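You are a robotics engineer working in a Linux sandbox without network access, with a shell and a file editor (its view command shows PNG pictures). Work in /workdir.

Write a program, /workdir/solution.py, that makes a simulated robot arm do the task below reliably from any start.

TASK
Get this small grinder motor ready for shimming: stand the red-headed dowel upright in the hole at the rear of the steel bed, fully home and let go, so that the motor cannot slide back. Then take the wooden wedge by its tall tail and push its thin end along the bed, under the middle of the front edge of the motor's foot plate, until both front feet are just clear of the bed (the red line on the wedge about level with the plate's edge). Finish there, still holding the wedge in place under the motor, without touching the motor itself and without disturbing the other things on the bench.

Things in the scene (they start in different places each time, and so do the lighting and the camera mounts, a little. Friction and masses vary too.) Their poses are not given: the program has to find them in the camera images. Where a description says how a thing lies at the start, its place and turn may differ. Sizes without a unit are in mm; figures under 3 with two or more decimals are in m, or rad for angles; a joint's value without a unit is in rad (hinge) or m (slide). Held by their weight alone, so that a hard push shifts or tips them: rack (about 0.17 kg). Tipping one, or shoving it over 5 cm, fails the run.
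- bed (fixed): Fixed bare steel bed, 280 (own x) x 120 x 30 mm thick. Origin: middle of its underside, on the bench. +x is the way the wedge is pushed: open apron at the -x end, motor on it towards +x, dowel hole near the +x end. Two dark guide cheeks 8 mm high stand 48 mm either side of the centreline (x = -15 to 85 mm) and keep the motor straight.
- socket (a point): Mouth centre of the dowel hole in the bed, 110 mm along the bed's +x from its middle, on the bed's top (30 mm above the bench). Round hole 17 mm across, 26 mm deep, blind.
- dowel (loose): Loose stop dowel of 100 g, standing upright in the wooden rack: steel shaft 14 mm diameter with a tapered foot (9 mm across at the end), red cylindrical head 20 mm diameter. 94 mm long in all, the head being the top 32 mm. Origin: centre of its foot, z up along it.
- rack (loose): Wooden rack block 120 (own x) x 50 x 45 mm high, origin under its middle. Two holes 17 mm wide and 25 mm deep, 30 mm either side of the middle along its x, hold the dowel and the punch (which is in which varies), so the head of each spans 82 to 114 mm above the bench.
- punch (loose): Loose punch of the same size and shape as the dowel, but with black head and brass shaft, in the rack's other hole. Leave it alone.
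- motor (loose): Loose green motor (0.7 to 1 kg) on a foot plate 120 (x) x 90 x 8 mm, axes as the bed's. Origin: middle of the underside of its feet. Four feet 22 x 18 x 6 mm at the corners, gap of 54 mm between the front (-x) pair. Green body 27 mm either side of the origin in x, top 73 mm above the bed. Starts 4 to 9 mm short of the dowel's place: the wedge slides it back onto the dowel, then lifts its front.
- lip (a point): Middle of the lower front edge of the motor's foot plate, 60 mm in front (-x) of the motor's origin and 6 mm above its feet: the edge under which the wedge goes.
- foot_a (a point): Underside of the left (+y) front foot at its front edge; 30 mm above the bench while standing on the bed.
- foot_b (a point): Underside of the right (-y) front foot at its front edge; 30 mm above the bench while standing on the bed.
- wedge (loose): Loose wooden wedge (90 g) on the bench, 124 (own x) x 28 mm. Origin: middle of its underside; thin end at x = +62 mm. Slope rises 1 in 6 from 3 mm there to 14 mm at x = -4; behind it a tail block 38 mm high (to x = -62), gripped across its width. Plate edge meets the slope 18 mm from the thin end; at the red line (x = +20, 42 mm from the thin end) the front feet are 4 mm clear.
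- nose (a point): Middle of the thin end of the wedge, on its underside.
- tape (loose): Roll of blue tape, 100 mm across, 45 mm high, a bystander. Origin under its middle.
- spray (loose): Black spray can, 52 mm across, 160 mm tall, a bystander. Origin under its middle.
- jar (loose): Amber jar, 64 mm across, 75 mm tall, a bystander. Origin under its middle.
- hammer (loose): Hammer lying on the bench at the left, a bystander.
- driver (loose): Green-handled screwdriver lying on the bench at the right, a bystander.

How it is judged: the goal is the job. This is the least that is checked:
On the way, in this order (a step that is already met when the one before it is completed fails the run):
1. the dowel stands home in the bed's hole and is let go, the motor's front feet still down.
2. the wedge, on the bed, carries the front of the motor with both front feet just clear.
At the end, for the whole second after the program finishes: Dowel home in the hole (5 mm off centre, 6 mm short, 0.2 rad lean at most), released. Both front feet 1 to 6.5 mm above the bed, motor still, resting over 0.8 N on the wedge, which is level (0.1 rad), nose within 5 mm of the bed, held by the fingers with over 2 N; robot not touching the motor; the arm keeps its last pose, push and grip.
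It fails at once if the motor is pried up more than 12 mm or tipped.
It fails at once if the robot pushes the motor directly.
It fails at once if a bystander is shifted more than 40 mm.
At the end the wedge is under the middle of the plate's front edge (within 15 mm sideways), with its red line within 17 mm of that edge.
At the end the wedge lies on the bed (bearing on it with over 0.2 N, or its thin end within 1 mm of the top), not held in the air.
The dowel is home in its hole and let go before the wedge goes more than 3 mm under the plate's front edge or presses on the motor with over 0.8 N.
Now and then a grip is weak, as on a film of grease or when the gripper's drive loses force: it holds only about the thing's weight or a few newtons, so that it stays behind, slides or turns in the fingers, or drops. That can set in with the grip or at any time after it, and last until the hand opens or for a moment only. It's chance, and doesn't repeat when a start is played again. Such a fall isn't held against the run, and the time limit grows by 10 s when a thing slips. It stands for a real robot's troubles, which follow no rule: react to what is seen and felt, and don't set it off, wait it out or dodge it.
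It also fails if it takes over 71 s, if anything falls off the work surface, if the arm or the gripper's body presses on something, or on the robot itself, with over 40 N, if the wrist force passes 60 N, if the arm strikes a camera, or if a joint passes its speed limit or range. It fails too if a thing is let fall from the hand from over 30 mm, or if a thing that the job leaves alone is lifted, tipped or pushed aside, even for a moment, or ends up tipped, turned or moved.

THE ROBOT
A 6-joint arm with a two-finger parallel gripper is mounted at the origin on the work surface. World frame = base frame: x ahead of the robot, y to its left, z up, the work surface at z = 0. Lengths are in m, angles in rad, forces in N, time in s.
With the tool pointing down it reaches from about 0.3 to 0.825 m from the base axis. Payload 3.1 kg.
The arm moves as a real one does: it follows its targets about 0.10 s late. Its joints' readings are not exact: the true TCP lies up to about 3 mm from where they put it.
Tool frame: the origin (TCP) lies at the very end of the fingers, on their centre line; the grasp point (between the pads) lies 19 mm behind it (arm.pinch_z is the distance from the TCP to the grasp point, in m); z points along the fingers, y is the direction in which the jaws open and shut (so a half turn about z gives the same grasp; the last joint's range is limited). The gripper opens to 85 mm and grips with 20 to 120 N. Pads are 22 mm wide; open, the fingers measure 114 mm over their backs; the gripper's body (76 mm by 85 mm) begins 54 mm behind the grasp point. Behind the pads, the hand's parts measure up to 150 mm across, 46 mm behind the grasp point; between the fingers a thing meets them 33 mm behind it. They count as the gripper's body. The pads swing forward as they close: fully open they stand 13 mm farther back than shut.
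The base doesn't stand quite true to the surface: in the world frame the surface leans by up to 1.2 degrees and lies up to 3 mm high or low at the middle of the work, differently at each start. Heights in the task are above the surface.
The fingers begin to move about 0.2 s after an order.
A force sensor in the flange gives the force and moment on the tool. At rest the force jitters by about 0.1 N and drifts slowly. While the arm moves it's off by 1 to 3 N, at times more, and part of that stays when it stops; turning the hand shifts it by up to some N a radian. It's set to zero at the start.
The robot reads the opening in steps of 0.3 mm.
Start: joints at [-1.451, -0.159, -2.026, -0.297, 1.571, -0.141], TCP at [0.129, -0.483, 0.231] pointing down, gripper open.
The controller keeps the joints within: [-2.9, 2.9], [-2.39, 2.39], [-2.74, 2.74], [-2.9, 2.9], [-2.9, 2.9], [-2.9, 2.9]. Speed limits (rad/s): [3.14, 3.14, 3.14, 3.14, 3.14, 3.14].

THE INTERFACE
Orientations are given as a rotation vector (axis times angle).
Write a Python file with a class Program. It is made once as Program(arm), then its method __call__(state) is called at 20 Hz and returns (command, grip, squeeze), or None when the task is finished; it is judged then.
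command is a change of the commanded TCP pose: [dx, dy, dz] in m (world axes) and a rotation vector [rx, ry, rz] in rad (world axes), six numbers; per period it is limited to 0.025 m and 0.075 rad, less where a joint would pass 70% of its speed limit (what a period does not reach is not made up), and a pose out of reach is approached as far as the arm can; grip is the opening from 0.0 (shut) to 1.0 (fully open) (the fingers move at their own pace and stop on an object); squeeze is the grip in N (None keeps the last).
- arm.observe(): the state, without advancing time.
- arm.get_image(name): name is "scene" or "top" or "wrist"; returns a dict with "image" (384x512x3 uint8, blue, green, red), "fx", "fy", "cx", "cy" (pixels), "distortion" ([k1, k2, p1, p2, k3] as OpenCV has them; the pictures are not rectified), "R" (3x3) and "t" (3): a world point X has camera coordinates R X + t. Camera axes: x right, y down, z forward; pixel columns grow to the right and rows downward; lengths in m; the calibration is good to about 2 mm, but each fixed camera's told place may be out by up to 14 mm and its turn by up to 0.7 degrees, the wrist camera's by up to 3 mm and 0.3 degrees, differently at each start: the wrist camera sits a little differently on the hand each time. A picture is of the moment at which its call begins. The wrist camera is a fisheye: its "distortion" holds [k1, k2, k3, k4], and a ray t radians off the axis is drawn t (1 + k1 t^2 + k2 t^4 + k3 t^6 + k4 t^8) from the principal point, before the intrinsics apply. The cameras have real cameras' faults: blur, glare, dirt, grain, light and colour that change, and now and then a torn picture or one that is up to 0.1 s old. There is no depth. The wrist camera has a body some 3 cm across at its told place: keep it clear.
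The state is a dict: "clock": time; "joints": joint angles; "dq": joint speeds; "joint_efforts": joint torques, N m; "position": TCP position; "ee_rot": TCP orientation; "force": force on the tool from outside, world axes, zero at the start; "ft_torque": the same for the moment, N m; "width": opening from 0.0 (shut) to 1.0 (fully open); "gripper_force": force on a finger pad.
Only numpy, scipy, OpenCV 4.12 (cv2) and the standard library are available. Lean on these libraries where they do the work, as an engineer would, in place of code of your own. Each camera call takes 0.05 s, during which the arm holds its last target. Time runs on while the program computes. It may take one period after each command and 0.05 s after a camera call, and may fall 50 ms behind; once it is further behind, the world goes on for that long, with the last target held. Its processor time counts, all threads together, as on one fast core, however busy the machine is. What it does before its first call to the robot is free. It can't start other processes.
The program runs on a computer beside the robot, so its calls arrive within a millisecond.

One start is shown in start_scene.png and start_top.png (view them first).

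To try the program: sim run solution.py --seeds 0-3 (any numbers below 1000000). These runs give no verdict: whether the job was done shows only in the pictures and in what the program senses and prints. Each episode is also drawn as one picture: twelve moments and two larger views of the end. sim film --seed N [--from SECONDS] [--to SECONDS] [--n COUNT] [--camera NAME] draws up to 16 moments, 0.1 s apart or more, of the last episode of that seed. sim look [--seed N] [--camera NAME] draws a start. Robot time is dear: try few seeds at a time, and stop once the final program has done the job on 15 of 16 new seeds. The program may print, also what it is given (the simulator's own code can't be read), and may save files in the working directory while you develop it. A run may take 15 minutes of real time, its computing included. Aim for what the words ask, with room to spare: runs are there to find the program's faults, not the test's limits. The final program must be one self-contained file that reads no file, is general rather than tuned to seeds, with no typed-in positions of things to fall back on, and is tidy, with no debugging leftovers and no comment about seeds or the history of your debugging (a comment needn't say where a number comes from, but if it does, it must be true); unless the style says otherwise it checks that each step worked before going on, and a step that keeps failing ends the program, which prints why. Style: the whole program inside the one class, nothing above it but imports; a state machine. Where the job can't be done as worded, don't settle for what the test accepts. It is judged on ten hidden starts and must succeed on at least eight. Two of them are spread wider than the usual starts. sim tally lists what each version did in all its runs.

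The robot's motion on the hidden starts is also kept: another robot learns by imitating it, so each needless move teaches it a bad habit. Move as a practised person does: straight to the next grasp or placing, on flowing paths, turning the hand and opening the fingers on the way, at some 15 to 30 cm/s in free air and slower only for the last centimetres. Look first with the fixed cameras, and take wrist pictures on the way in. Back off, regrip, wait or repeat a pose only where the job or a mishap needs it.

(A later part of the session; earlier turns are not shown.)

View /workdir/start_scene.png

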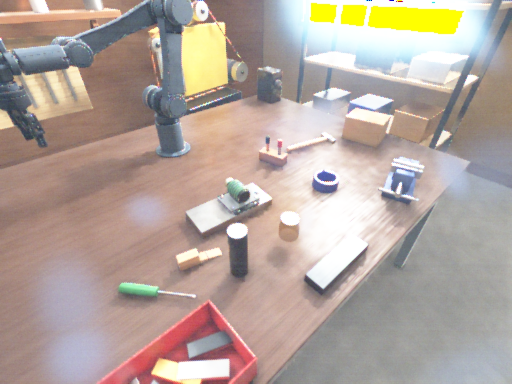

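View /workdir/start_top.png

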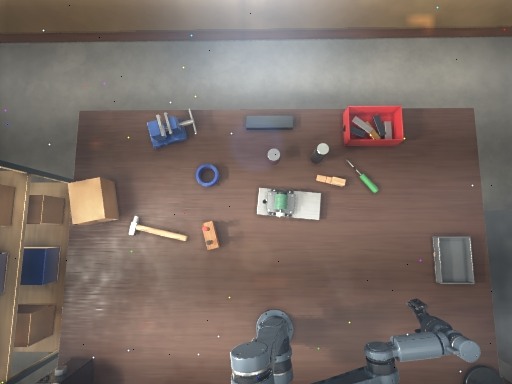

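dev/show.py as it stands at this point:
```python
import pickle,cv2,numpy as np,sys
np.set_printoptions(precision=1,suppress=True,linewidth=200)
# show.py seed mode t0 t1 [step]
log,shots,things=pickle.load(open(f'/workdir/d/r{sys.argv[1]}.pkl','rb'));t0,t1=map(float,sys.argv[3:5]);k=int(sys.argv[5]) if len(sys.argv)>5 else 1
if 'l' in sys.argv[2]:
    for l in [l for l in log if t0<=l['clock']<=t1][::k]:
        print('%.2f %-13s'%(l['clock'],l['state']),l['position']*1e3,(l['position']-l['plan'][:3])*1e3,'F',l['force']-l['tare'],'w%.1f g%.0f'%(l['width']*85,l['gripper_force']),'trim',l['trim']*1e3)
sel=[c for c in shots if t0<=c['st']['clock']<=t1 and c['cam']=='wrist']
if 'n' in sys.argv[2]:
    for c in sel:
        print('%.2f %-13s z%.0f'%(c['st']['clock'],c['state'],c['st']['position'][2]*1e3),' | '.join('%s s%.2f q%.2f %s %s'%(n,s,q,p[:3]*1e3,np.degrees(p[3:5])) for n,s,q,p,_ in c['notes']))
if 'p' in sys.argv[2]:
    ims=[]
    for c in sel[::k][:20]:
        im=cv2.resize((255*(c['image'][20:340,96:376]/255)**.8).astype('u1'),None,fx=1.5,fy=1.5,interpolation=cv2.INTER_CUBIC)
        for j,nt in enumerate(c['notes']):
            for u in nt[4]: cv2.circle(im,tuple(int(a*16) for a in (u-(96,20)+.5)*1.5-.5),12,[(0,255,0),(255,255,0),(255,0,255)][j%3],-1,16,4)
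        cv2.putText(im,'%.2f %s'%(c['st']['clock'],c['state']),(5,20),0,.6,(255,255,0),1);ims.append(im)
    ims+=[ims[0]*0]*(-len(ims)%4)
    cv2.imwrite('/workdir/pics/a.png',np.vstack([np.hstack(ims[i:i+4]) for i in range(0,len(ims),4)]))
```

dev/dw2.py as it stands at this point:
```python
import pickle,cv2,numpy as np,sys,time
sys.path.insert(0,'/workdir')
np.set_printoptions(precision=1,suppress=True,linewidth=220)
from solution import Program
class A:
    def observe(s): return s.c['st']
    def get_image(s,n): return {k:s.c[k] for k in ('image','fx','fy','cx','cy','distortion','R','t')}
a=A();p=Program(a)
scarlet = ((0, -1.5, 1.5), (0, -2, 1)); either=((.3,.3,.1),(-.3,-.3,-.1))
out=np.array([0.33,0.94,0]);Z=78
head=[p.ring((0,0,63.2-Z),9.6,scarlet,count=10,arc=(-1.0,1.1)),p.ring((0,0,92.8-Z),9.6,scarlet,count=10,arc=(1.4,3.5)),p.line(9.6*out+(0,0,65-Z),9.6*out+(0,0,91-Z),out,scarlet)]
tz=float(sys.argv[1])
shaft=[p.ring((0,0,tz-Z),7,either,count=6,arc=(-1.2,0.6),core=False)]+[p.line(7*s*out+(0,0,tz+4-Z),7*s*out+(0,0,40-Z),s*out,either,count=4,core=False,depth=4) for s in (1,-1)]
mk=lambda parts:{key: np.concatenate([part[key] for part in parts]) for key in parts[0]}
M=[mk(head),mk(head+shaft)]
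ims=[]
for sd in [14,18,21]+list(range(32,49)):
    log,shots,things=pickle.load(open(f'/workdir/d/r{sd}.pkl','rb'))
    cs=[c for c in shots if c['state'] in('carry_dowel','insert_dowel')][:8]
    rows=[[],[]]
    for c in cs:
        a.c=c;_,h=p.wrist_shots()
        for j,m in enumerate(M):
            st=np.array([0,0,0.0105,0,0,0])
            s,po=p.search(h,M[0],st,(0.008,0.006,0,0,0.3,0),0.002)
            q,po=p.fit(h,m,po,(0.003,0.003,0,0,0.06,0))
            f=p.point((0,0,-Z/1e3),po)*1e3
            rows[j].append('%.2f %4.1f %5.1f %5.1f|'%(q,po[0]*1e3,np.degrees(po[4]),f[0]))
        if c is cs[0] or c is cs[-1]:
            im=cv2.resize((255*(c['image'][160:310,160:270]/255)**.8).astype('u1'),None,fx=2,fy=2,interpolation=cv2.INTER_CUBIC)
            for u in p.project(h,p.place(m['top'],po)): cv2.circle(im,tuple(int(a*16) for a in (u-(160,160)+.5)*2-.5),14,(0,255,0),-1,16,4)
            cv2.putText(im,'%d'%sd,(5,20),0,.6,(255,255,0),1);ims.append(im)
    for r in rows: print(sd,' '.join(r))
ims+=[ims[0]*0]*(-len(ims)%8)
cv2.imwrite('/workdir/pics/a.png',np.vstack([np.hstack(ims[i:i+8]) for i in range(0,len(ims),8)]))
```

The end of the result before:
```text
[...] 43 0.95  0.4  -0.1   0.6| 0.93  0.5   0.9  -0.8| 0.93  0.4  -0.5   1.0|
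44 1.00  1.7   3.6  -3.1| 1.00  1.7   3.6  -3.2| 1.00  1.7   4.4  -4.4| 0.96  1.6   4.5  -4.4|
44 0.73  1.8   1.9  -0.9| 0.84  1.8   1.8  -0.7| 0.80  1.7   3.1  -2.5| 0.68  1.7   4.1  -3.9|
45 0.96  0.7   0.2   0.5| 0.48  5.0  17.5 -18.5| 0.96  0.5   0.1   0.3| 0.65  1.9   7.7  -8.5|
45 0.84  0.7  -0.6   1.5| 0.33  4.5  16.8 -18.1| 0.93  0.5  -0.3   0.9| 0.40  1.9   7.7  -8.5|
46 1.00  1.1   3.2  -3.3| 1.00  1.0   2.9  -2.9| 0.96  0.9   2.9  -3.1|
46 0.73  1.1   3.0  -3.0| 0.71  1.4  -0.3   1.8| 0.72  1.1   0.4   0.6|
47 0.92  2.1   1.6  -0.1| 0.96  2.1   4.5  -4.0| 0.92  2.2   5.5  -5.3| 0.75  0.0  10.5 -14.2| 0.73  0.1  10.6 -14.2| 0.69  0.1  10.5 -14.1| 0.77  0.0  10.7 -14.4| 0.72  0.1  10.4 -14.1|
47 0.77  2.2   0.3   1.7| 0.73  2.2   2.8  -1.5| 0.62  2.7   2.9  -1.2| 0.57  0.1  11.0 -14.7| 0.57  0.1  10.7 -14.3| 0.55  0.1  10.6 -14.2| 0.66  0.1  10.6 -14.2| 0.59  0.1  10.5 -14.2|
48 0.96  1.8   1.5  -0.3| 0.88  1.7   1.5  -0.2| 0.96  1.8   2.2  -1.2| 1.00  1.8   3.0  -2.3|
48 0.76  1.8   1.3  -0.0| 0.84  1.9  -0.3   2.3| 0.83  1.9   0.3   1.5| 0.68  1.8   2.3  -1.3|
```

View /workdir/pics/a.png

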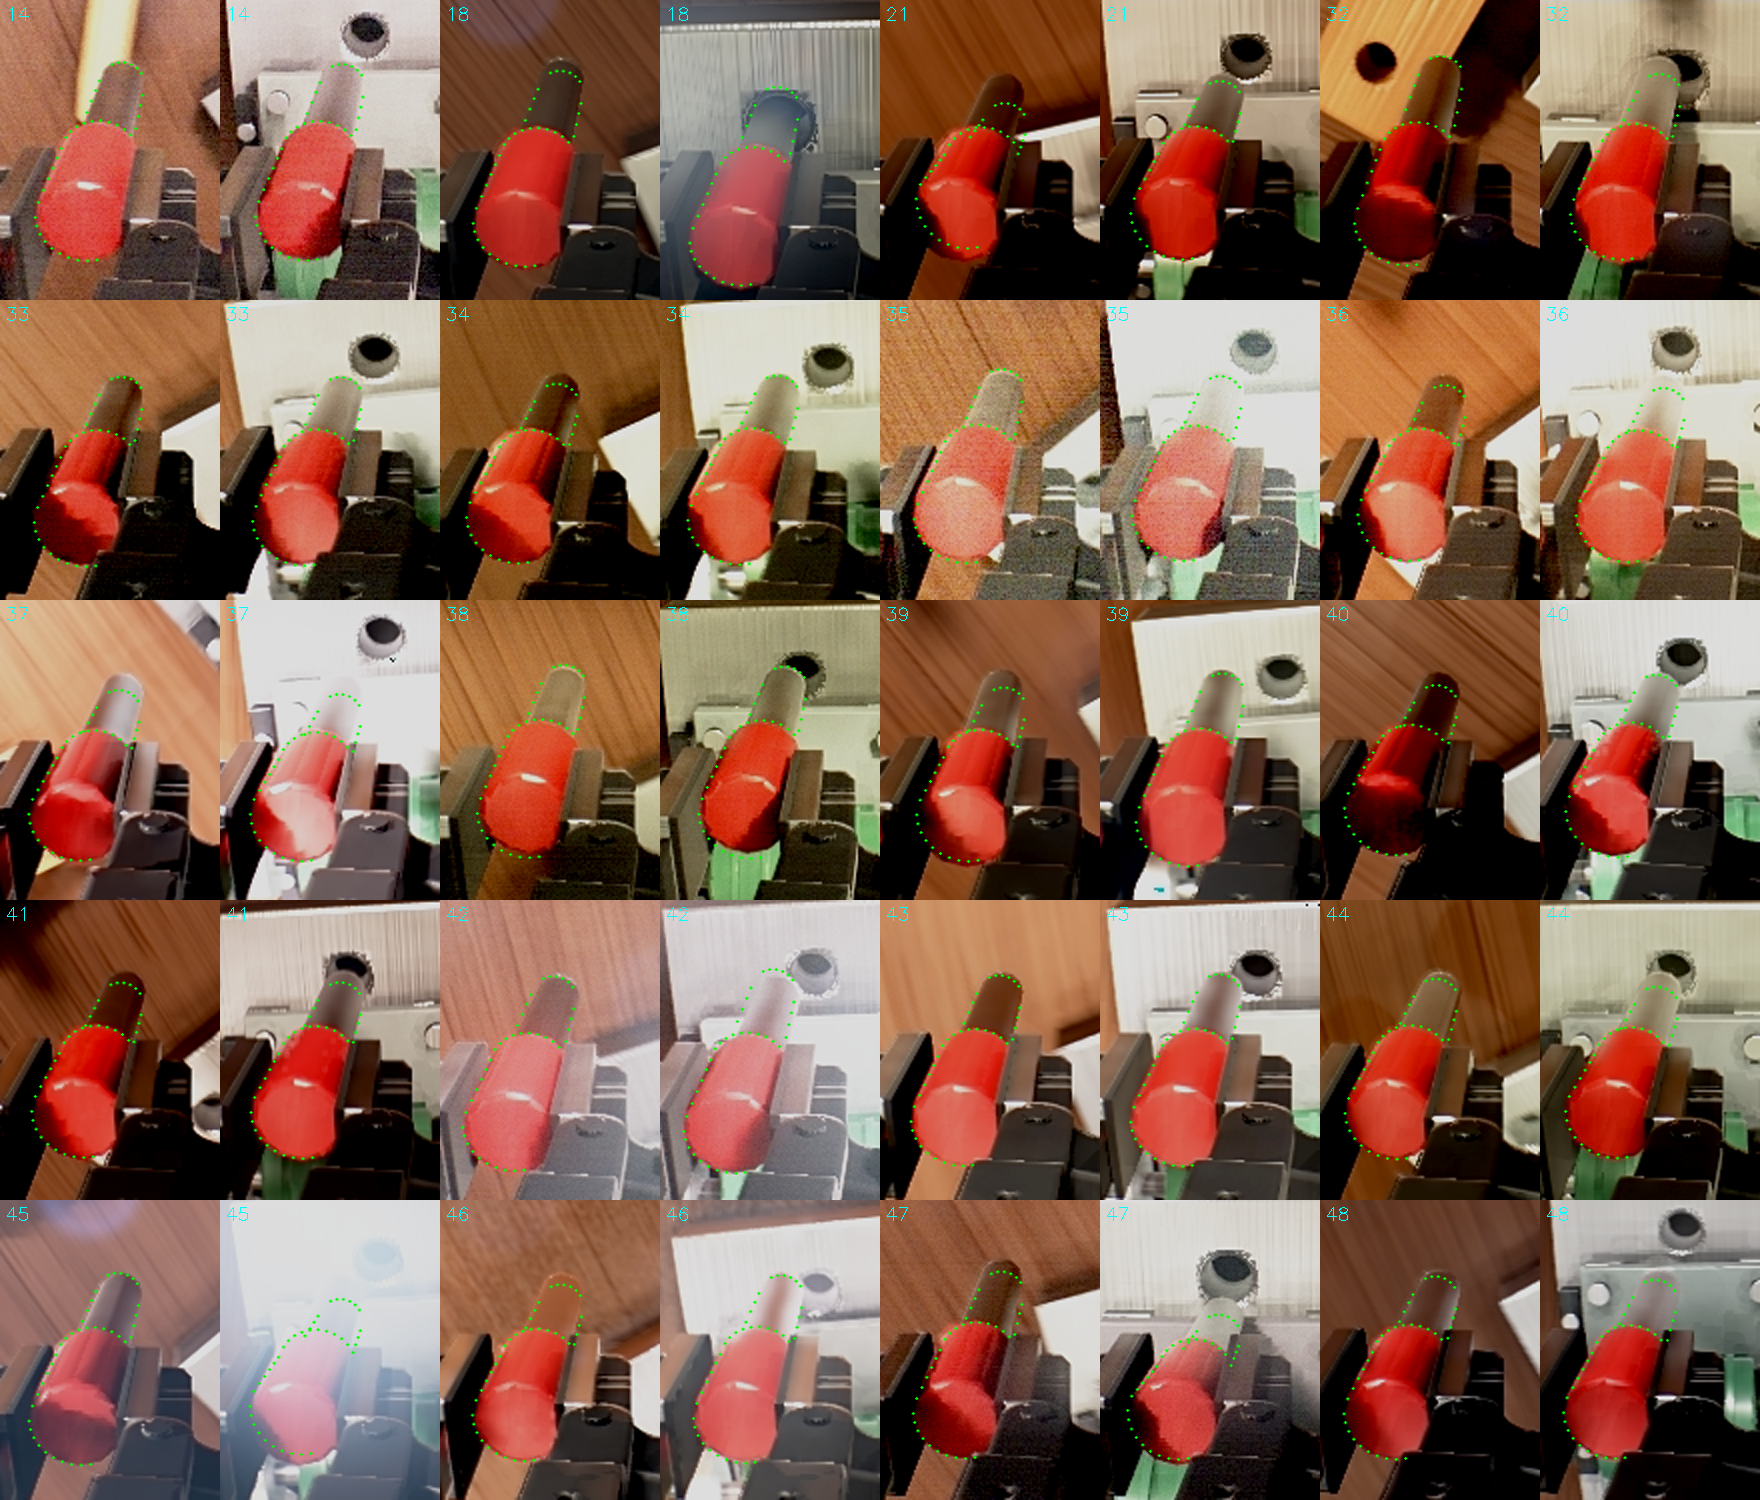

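```bash
cd /workdir && python3 - <<'E'
s=open('dev/dw2.py').read()
s=s.replace("s,po=p.search(h,M[0],st,(0.008,0.006,0,0,0.3,0),0.002)","s,po=p.search(h,M[1],st,(0.008,0.006,0,0,0.3*j,0),0.002)")
s=s.replace("q,po=p.fit(h,m,po,(0.003,0.003,0,0,0.06,0))","m=M[1];q,po=p.fit(h,m,po,(0.003,0.003,0,0,0.03*j,0))")
s=s.replace("'%.2f %4.1f %5.1f %5.1f|'%(q,po[0]*1e3,np.degrees(po[4]),f[0])","'s%.2f q%.2f %5.1f %5.1f|'%(s,q,np.degrees(po[4]),f[0])")
s=s.replace("either=((.3,.3,.1),(-.3,-.3,-.1))","either=((1,.3,-.3),(-.4,-.4,-.4))")
open('dev/dw3.py','w').write(s)
E
python3 dev/dw3.py 10
```

```text
14 s0.57 q0.81   0.0   2.3| s0.55 q0.76   0.0   2.2| s0.59 q0.78   0.0   2.4| s0.59 q0.80   0.0   2.2| s0.57 q0.78   0.0   2.2|
14 s0.58 q0.95  -2.8   5.8| s0.56 q0.93  -2.6   5.5| s0.61 q0.95  -2.7   5.7| s0.59 q0.82  -1.1   3.8| s0.57 q0.84  -1.2   3.8|
18 s0.46 q0.78   0.0   0.8| s0.52 q0.82   0.0   1.1| s0.56 q0.75   0.0  -0.2| s0.52 q0.81   0.0  -3.9|
18 s0.47 q0.94  -3.6   5.5| s0.52 q0.91  -1.9   3.7| s0.56 q0.85   1.4  -1.1| s0.52 q0.84  -0.6  -3.4|
21 s0.49 q0.50   0.0   1.4| s0.63 q0.72   0.0   1.4| s0.57 q0.72   0.0   1.5|
21 s0.51 q0.55   1.9  -0.3| s0.63 q0.85   0.7   0.8| s0.58 q0.75   1.5   0.1|
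32 s0.50 q0.55   0.0   1.9| s0.51 q0.71   0.0   1.6| s0.56 q0.38   0.0   3.9| s0.57 q0.65   0.0   2.0| s0.58 q0.70   0.0   2.0| s0.53 q0.73   0.0   1.8| s0.53 q0.81   0.0   1.7| s0.50 q0.75   0.0   1.9|
32 s0.51 q0.84  -4.9   7.9| s0.51 q0.69  -0.8   2.5| s0.56 q0.80  -3.6   6.7| s0.59 q0.88  -4.1   7.2| s0.59 q0.72  -2.2   4.8| s0.54 q0.72  -1.8   4.1| s0.54 q0.55  -5.6   9.5| s0.52 q0.77  -1.8   4.2|
33 s0.56 q0.88   0.0   0.2| s0.62 q0.93   0.0   0.4| s0.57 q0.90   0.0   0.3|
33 s0.56 q0.88   0.4  -0.2| s0.62 q0.93   0.2   0.2| s0.58 q0.90   0.6  -0.3|
34 s0.53 q0.75   0.0   0.6| s0.61 q0.93   0.0   0.7| s0.58 q0.90   0.0   0.6|
34 s0.53 q0.72   0.8  -0.3| s0.61 q0.93   0.1   0.6| s0.59 q0.93   0.6  -0.0|
35 s0.57 q0.72   0.0   1.6| s0.55 q0.57   0.0   1.9| s0.51 q0.77   0.0   1.3| s0.48 q0.82   0.0   1.5|
35 s0.58 q0.82  -1.1   2.9| s0.58 q0.84  -1.4   2.9| s0.52 q0.86   0.3   1.0| s0.48 q0.79   2.9  -2.4|
36 s0.56 q0.72   0.0   0.9| s0.54 q0.88   0.0   0.8| s0.55 q0.77   0.0   0.8| s0.50 q0.76   0.0   0.9|
36 s0.56 q0.72   0.6   0.3| s0.56 q0.82   1.4  -0.7| s0.57 q0.80   1.4  -0.9| s0.52 q0.65   8.1  -9.5|
37 s0.57 q0.82   0.0   0.8| s0.54 q0.73   0.0   1.0| s0.44 q0.40   0.0   2.5| s0.44 q0.56   0.0   1.2|
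37 s0.58 q0.88  -0.1   0.9| s0.55 q0.65  -0.2   1.1| s0.50 q0.55  14.8 -21.0| s0.51 q0.56   9.1 -12.2|
38 s0.53 q0.82   0.0   3.8| s0.52 q0.76   0.0   3.6| s0.59 q0.90   0.0   3.1| s0.52 q0.70   0.0   3.5|
38 s0.54 q0.75  -1.5   4.4| s0.52 q0.68  -1.5   4.4| s0.60 q0.85   0.5   2.7| s0.53 q0.69  -1.2   4.0|
39 s0.51 q0.72   0.0   0.7| s0.57 q0.70   0.0   0.8| s0.58 q0.82   0.0   0.6|
39 s0.51 q0.81  -1.6   2.7| s0.58 q0.80  -1.5   2.5| s0.58 q0.90  -2.0   2.9|
40 s0.53 q0.87   0.0   1.8| s0.53 q0.78   0.0   2.0| s0.60 q0.75   0.0   1.8| s0.53 q0.68   0.0   1.7|
40 s0.53 q0.87   0.7   1.1| s0.54 q0.90   1.1   0.9| s0.60 q0.88   1.0   0.9| s0.57 q0.68   2.4  -0.2|
41 s0.52 q0.88   0.0   1.9| s0.53 q0.82   0.0   1.9| s0.59 q0.95   0.0   1.6| s0.56 q0.97   0.0   1.7|
41 s0.53 q0.81   1.3   0.3| s0.54 q0.85   0.7   1.1| s0.60 q0.84   1.4  -0.1| s0.58 q0.65  -2.0   4.4|
42 s0.55 q0.84   0.0  -0.4| s0.59 q0.80   0.0  -0.6| s0.50 q0.83   0.0  -0.9|
42 s0.55 q0.84  -0.4  -0.0| s0.59 q0.88  -0.8   0.3| s0.51 q0.71   5.2  -7.2|
43 s0.59 q0.90   0.0   0.5| s0.59 q0.93   0.0   0.5| s0.57 q0.90   0.0   0.5|
43 s0.59 q0.95  -0.6   1.2| s0.60 q0.93   0.3   0.2| s0.57 q0.90  -0.4   1.0|
44 s0.53 q0.75   0.0   2.0| s0.54 q0.85   0.0   1.9| s0.57 q0.90   0.0   1.5| s0.50 q0.62   0.0   2.1|
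44 s0.53 q0.75  -0.1   2.1| s0.54 q0.85  -0.1   2.0| s0.58 q0.80   1.5  -0.1| s0.51 q0.39  -5.1   8.8|
45 s0.57 q0.94   0.0   0.8| s0.54 q0.88   0.0   0.8| s0.58 q0.97   0.0   0.6| s0.40 q0.60   0.0   0.5|
45 s0.57 q0.93  -0.2   1.1| s0.54 q0.89  -0.6   1.5| s0.58 q0.93  -0.2   0.8| s0.42 q0.34  17.5 -21.0|
46 s0.41 q0.80   0.0   0.9| s0.49 q0.79   0.0   0.9| s0.54 q0.81   0.0   0.9|
46 s0.47 q0.35  11.0 -13.8| s0.51 q0.78   3.2  -3.4| s0.54 q0.76   0.6   0.3|
47 s0.53 q0.75   0.0   2.4| s0.61 q0.75   0.0   1.8| s0.48 q0.60   0.0   3.1| s0.51 q0.47   0.0   0.5| s0.50 q0.41   0.0   0.5| s0.49 q0.33   0.0  -1.8| s0.53 q0.35   0.0   0.0| s0.52 q0.42   0.0  -1.2|
47 s0.54 q0.88  -2.5   5.5| s0.61 q0.78   0.8   1.3| s0.53 q0.59   3.4  -1.8| s0.52 q0.44  -0.4   0.7| s0.52 q0.51  -1.5   2.6| s0.50 q0.64   4.1  -6.2| s0.53 q0.45   1.1  -1.5| s0.52 q0.67   6.1  -8.5|
48 s0.49 q0.87   0.0   1.7| s0.57 q0.88   0.0   1.9| s0.55 q0.87   0.0   1.9| s0.48 q0.77   0.0   1.6|
48 s0.49 q0.87   0.5   1.1| s0.58 q0.40  -8.0  12.4| s0.55 q0.82   0.3   1.5| s0.49 q0.43  -9.6  12.6|
```

```bash
cd /workdir && cat > dev/pl.py <<'E'
import pickle,numpy as np,sys
np.set_printoptions(precision=1,suppress=True,linewidth=220)
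for sd in map(int,sys.argv[1:]):
    log,shots,things=pickle.load(open(f'/workdir/d/r{sd}.pkl','rb'))
    L=[l for l in log if l['state']=='insert_dowel'];b=things['bed'];c,s=np.cos(b[3]),np.sin(b[3])
    R=np.array([[c,s],[-s,c]]);end=L[-1]['position'];out=[]
    for h in (20,15,10,5,0):
        l=next((l for l in L if l['position'][2]<end[2]+0.026+h/1e3),L[-1]);out.append(R@(l['position'][:2]-end[:2])*1e3)
    print(sd,'yaw %.2f'%b[3],'t %.1f'%(L[-1]['clock']-L[0]['clock']),*out)
E
python3 dev/pl.py $(seq 32 48); python3 dev/show.py 45 l 17 30 2 | grep push; python3 dev/show.py 32 l 7 12 2 | grep insert | head -30;python3 dev/show.py 32 l 17 30 2 | grep push
```

```text
32 yaw 1.45 t 3.2 [1.  0.7] [0.9 1.1] [0.9 1.4] [0.9 1.5] [1.1 1.1]
33 yaw 1.41 t 1.8 [-3.  -0.7] [-2.6 -0.3] [-1.5  0.1] [-0.2  0.6] [-0.1  0.8]
34 yaw 1.64 t 1.7 [-0.8  0.2] [-0.8  0.5] [-0.8  0.8] [-0.7  0.6] [0.4 0.7]
35 yaw 1.84 t 1.8 [-3.2 -0. ] [-3.   0.1] [-2.6  0.1] [-0.7 -0.1] [-0.3  0.1]
36 yaw 1.52 t 1.6 [-1.8 -0.5] [-2.  -0.3] [-1.8 -0.1] [-1.4 -0.4] [-0.1  0. ]
37 yaw 1.69 t 1.6 [-1.1 -0.4] [-0.9  0. ] [-0.7  0.4] [-0.6  0.4] [-0.2  0.2]
38 yaw 1.64 t 1.6 [1.7 0.3] [1.1 0.4] [0.2 0.6] [-1.1  0.3] [-0.9 -0.1]
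39 yaw 1.44 t 1.6 [ 0.2 -0.3] [0.1 0. ] [0.  0.7] [0.  0.7] [0.1 0.4]
40 yaw 1.30 t 1.8 [-3.9 -0.6] [-4.  -0.5] [-3.7 -0.3] [-3.5 -0.6] [-0.7  0.4]
41 yaw 1.77 t 1.5 [-0.1 -0.2] [-0.2  0.1] [-0.2  0.3] [-0.2  0.4] [-0.1 -0.1]
42 yaw 1.69 t 1.5 [-0.9 -0.2] [-0.1  0.3] [0.2 0.4] [0.3 0.1] [ 0.3 -0.1]
43 yaw 1.76 t 1.6 [-1.7  0.2] [-1.7  0.6] [-1.8  1. ] [-2.1  1.1] [-0.2  0.7]
44 yaw 1.86 t 1.6 [2.  0.6] [1.2 0.7] [0.6 0.8] [0.1 0.6] [0.  0.3]
45 yaw 1.74 t 1.6 [-1.2  0.5] [-1.2  0.5] [-1.1  0.9] [-1.   0.9] [-0.9  0.5]
46 yaw 1.66 t 1.4 [-1.6  0. ] [-1.7  0.2] [-1.3  0.5] [-1.1  0.5] [-0.5  0. ]
47 yaw 1.33 t 7.7 [-2.4 -0.3] [-2.4 -0.3] [-2.4 -0.3] [-5.4 -4.9] [-4.  -4.8]
48 yaw 1.68 t 1.5 [-0.4 -0.1] [-0.2  0.1] [-0.1  0.4] [-0.   0.2] [-0.  -0.1]
17.64 push_wedge    [ 662.6 -126.6   41.6] [ 0.8 -1.3 -0.2] F [-1.1  0.6  4.7] w26.8 g71 trim [-0.  0. -0.]
17.79 push_wedge    [ 663.  -126.6   41.4] [ 1.9 -5.  -1.1] F [-1.   0.7  6.9] w26.8 g71 trim [-0.  0. -0.]
17.89 push_wedge    [ 662.3 -126.6   41.4] [  2.2 -10.4  -1.9] F [ 0.7 -0.3  7.5] w26.8 g71 trim [-0.  0. -0.]
18.04 push_wedge    [ 659.6 -126.7   41.4] [  0.4 -16.   -2.7] F [ 1.  -1.8  6.8] w26.8 g71 trim [-0.  0. -0.]
18.14 push_wedge    [ 658.5 -122.7   41.4] [  0.2 -17.3  -2.2] F [ 1.1 -1.5  6.1] w26.8 g71 trim [-0.  0. -0.]
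18.24 push_wedge    [ 657.3 -117.3   41.3] [  0.1 -17.4  -3.2] F [ 0.5 -2.1  8.3] w26.8 g71 trim [-0.  0. -0.]
18.39 push_wedge    [ 656.1 -111.3   41.3] [ -0.2 -16.8  -2.4] F [ 0.1 -2.1  6.5] w26.8 g71 trim [-0.  0. -0.]
18.49 push_wedge    [ 655.4 -106.3   41.3] [  0.1 -17.2  -3.2] F [-0.  -1.7  7.6] w26.8 g71 trim [-0.  0. -0.]
18.64 push_wedge    [654.1 -98.8  41.3] [ -0.3 -15.1  -1.9] F [ 0.4 -0.7  5.7] w26.8 g71 trim [-0.  0. -0.]
18.74 push_wedge    [653.7 -96.4  41.3] [  0.2 -18.1  -2.6] F [ 1.3 -3.3  8.1] w26.8 g71 trim [-0.  0. -0.]
18.84 push_wedge    [652.7 -92.9  41.7] [  0.1 -20.1  -3. ] F [ 0.2 -3.   7.8] w26.8 g71 trim [-0.  0. -0.]
18.99 push_wedge    [651.3 -87.   41.9] [ -0.3 -19.5  -2.2] F [ 0.6 -4.8  6.2] w26.8 g71 trim [-0.  0. -0.]
19.09 push_wedge    [650.7 -82.   41.8] [  0.  -19.8  -2.9] F [ 1.  -3.8  7.4] w26.8 g71 trim [-0.  0. -0.]
19.24 push_wedge    [649.4 -74.8  41.8] [ -1.  -13.9  -1.9] F [ 0.7 -2.9  5.7] w26.8 g71 trim [-0.  0. -0.]
19.34 push_wedge    [649.3 -73.7  41.7] [ -1.  -13.   -2.6] F [ 0.3 -3.8  6.7] w26.8 g71 trim [-0.  0. -0.]
19.44 push_wedge    [649.3 -73.2  41.7] [ -1.  -12.7  -2.7] F [ 0.4 -3.8  6.8] w26.8 g71 trim [-0.  0. -0.]
8.28 insert_dowel  [658.6 157.  151.5] [ 0.1  1.9 15.4] F [ 1.4  3.5 -1.6] w18.7 g33 trim [ 0.4 -0.5 -0.1]
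8.38 insert_dowel  [660.4 155.1 143.3] [ 1.8  0.  17.5] F [ 1.3  3.2 -0. ] w18.7 g33 trim [ 0.1 -0.4 -0. ]
8.48 insert_dowel  [659.5 154.7 131.1] [ 0.8 -0.4 16. ] F [-0.4  0.7 -0.4] w18.7 g33 trim [-0.1 -0.3 -0. ]
8.58 insert_dowel  [659.1 154.6 120.2] [ 0.5 -0.4 13. ] F [ 0.3  0.3 -0.6] w18.7 g33 trim [-0.1 -0.2 -0. ]
8.68 insert_dowel  [658.4 154.6 110. ] [-0.2 -0.4  6.6] F [ 0.1 -0.2 -1.1] w18.7 g33 trim [-0.1 -0.1 -0. ]
8.78 insert_dowel  [658.4 154.7 104.7] [-0.2 -0.3  3.9] F [ 0.2 -0.3 -0.2] w18.7 g33 trim [-0. -0. -0.]
8.88 insert_dowel  [658.8 154.8 102.4] [ 0.2 -0.2  4. ] F [-0.5 -0.7  1.2] w18.7 g33 trim [-0.  0. -0.]
8.98 insert_dowel  [659.9 154.8 101.8] [ 1.3 -0.2  4.5] F [-1.3 -0.7  7.2] w18.7 g34 trim [-0.  0. -0.]
9.13 insert_dowel  [658.9 153.8  98. ] [ 0.3 -1.2 -4.4] F [ 1.6 -2.9 -1.3] w18.7 g33 trim [-0.1  0.1 -0.2]
9.23 insert_dowel  [658.7 153.9  98.6] [ 0.1 -1.1 -8.5] F [ 2.5 -2.   3.3] w18.7 g33 trim [-0.1  0.2 -0.1]
9.38 insert_dowel  [656.8 153.7 100.8] [ -1.9  -1.4 -13.2] F [ 2.5 -2.   1.4] w18.7 g33 trim [ 0.1  0.3 -0.1]
9.48 insert_dowel  [655.4 154.4 104.3] [ -3.3  -0.7 -14.4] F [ 0.2 -0.6 -1.6] w18.7 g33 trim [ 0.4  0.4 -0.1]
9.63 insert_dowel  [657.9 156.  115.8] [-0.8  0.8 -3.7] F [ 0.2  0.6 -0.1] w18.7 g33 trim [ 0.5  0.2 -0.1]
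9.73 insert_dowel  [658.1 155.9 117.7] [-0.6  0.8 -1.9] F [-0.1  0.1 -0.9] w18.7 g33 trim [0.5 0.1 0.1]
9.83 insert_dowel  [658.3 155.9 118.5] [-0.4  0.8 -0.6] F [ 0.5  0.2 -0.7] w18.7 g33 trim [ 0.4 -0.   0.2]
9.93 insert_dowel  [658.5 156.  119. ] [-0.3  1.   2.5] F [ 0.1  0.4 -0.6] w18.7 g33 trim [ 0.3 -0.1  0.3]
10.03 insert_dowel  [658.4 156.  119. ] [-0.5  1.2  7.5] F [-0.1 -0.4  0. ] w18.7 g33 trim [ 0.3 -0.2  0.2]
10.13 insert_dowel  [661.  156.3 120.5] [ 2.   1.7 13.2] F [0.3 0.4 0.9] w18.7 g33 trim [ 0.1 -0.3  0.2]
10.23 insert_dowel  [661.4 156.2 115.8] [2.4 1.6 9.9] F [-0.1  0.1  0.2] w18.7 g33 trim [-0.2 -0.4  0.1]
10.33 insert_dowel  [660.  155.1 110.6] [1.  0.5 7.1] F [-0.6 -0.3  0.2] w18.7 g33 trim [-0.3 -0.4 -0.4]
10.43 insert_dowel  [659.8 154.6 107.2] [0.7 0.  6.2] F [ 0.5 -0.5  1. ] w18.7 g33 trim [-0.4 -0.3 -0.6]
10.53 insert_dowel  [659.1 154.4 102.9] [ 0.1 -0.2  4.4] F [ 0.4 -0.3 -0.5] w18.7 g33 trim [-0.3 -0.2 -0.6]
10.63 insert_dowel  [659.2 153.8 100. ] [ 0.2 -0.8  4.1] F [ 0.2 -1.4  1.2] w18.7 g33 trim [-0.2 -0.1 -0.5]
10.73 insert_dowel  [659.4 152.6  97.2] [ 0.4 -2.   3.8] F [ 0.9 -1.9  0.3] w18.7 g33 trim [-0.2  0.1 -0.4]
10.83 insert_dowel  [659.3 152.7  94.5] [ 0.3 -1.9  4.5] F [ 0.5 -1.9  1. ] w18.7 g33 trim [-0.2  0.3 -0.3]
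10.93 insert_dowel  [659.4 153.   91.7] [ 0.4 -1.6  6.3] F [-0.  -1.3  1.3] w18.7 g33 trim [-0.2  0.4 -0.2]
11.03 insert_dowel  [659.2 153.   87.2] [ 0.2 -1.6  6.2] F [ 0.6 -1.4  0.8] w18.7 g33 trim [-0.2  0.5 -0.2]
11.13 insert_dowel  [659.2 152.9  82.7] [ 0.2 -1.7  4.2] F [ 1.1 -1.6  0.9] w18.7 g33 trim [-0.2  0.6 -0.1]
11.23 insert_dowel  [659.2 152.8  79.4] [ 0.2 -1.8  3.4] F [ 0.5 -2.2  0.8] w18.7 g33 trim [-0.1  0.7 -0.1]
11.33 insert_dowel  [659.3 153.3  77.2] [ 0.3 -1.2  3.7] F [ 0.7 -2.6  1.1] w18.7 g33 trim [-0.1  0.6 -0.1]
19.48 push_wedge    [632.8 -82.1  45. ] [ 0.5 -0.5 -0.1] F [-0.4  1.1  3.6] w26.8 g71 trim [-0.1 -0.4 -0. ]
19.63 push_wedge    [633.3 -82.3  44.7] [ 0.6 -4.4 -1. ] F [-0.5  0.9  5.7] w26.8 g71 trim [-0.1 -0.3 -0. ]
19.73 push_wedge    [633.3 -82.2  44.7] [-0.  -9.8 -1.5] F [-1.1 -0.8  6.5] w26.8 g71 trim [-0.1 -0.2 -0. ]
19.88 push_wedge    [633.  -82.2  44.5] [ -1.  -15.3  -2.6] F [-1.6 -0.7  8.5] w26.8 g71 trim [-0.  -0.2 -0. ]
19.98 push_wedge    [633.2 -79.1  44.6] [ -1.4 -17.6  -3.1] F [-0.  -1.3  7.4] w26.8 g71 trim [-0.  -0.1 -0. ]
20.08 push_wedge    [633.5 -73.5  44.7] [ -1.8 -17.5  -2.2] F [-0.5 -1.5  6.2] w26.8 g71 trim [-0.  -0.1 -0. ]
20.23 push_wedge    [634.1 -67.5  44.7] [ -1.8 -17.   -2.3] F [-1.  -2.1  6.3] w26.8 g71 trim [-0.  -0.1 -0. ]
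20.33 push_wedge    [634.6 -62.4  44.7] [ -1.9 -17.3  -3.1] F [-0.7 -2.   7.4] w26.8 g71 trim [-0.  -0.1 -0. ]
20.48 push_wedge    [635.1 -55.   44.6] [ -2.1 -15.4  -3.2] F [-0.4 -1.4  7.6] w26.8 g71 trim [-0.  -0.1 -0. ]
20.58 push_wedge    [635.3 -51.4  44.5] [ -2.5 -17.3  -3.8] F [-0.4 -2.1  8.4] w26.8 g71 trim [-0. -0. -0.]
20.68 push_wedge    [635.5 -46.6  44.5] [ -3.  -17.9  -4.5] F [-0.7 -3.6 10.2] w26.8 g72 trim [-0. -0. -0.]
20.83 push_wedge    [636.1 -42.5  44.9] [ -3.  -19.3  -4.7] F [-1.  -4.3  9.7] w26.8 g72 trim [-0. -0. -0.]
20.93 push_wedge    [636.4 -37.7  45.2] [ -3.3 -19.9  -3.1] F [-1.1 -4.5  7.4] w26.8 g71 trim [-0. -0. -0.]
21.08 push_wedge    [637.1 -30.5  45.4] [ -3.2 -17.2  -2. ] F [-0.7 -3.   5.9] w26.8 g71 trim [-0. -0. -0.]
21.18 push_wedge    [637.6 -27.3  45.6] [ -3.1 -17.1  -0.6] F [-0.8 -3.8  3.9] w26.8 g71 trim [-0. -0. -0.]
21.28 push_wedge    [638.5 -21.   45.8] [ -2.3 -12.4   0. ] F [-0.4 -3.6  2.1] w26.8 g71 trim [-0. -0. -0.]
21.43 push_wedge    [639.7 -13.5  45.5] [-1.  -4.2  0.1] F [-0.3 -2.9  0.9] w26.8 g71 trim [-0. -0. -0.]
21.53 push_wedge    [640.1 -11.2  45.4] [-0.5 -0.5  0.2] F [-0.6 -2.6  1.1] w26.8 g71 trim [-0. -0. -0.]
21.68 push_wedge    [640.2 -10.9  45.3] [-0.3  0.7  0.2] F [-0.8 -2.5  1.3] w26.8 g71 trim [-0. -0. -0.]
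```

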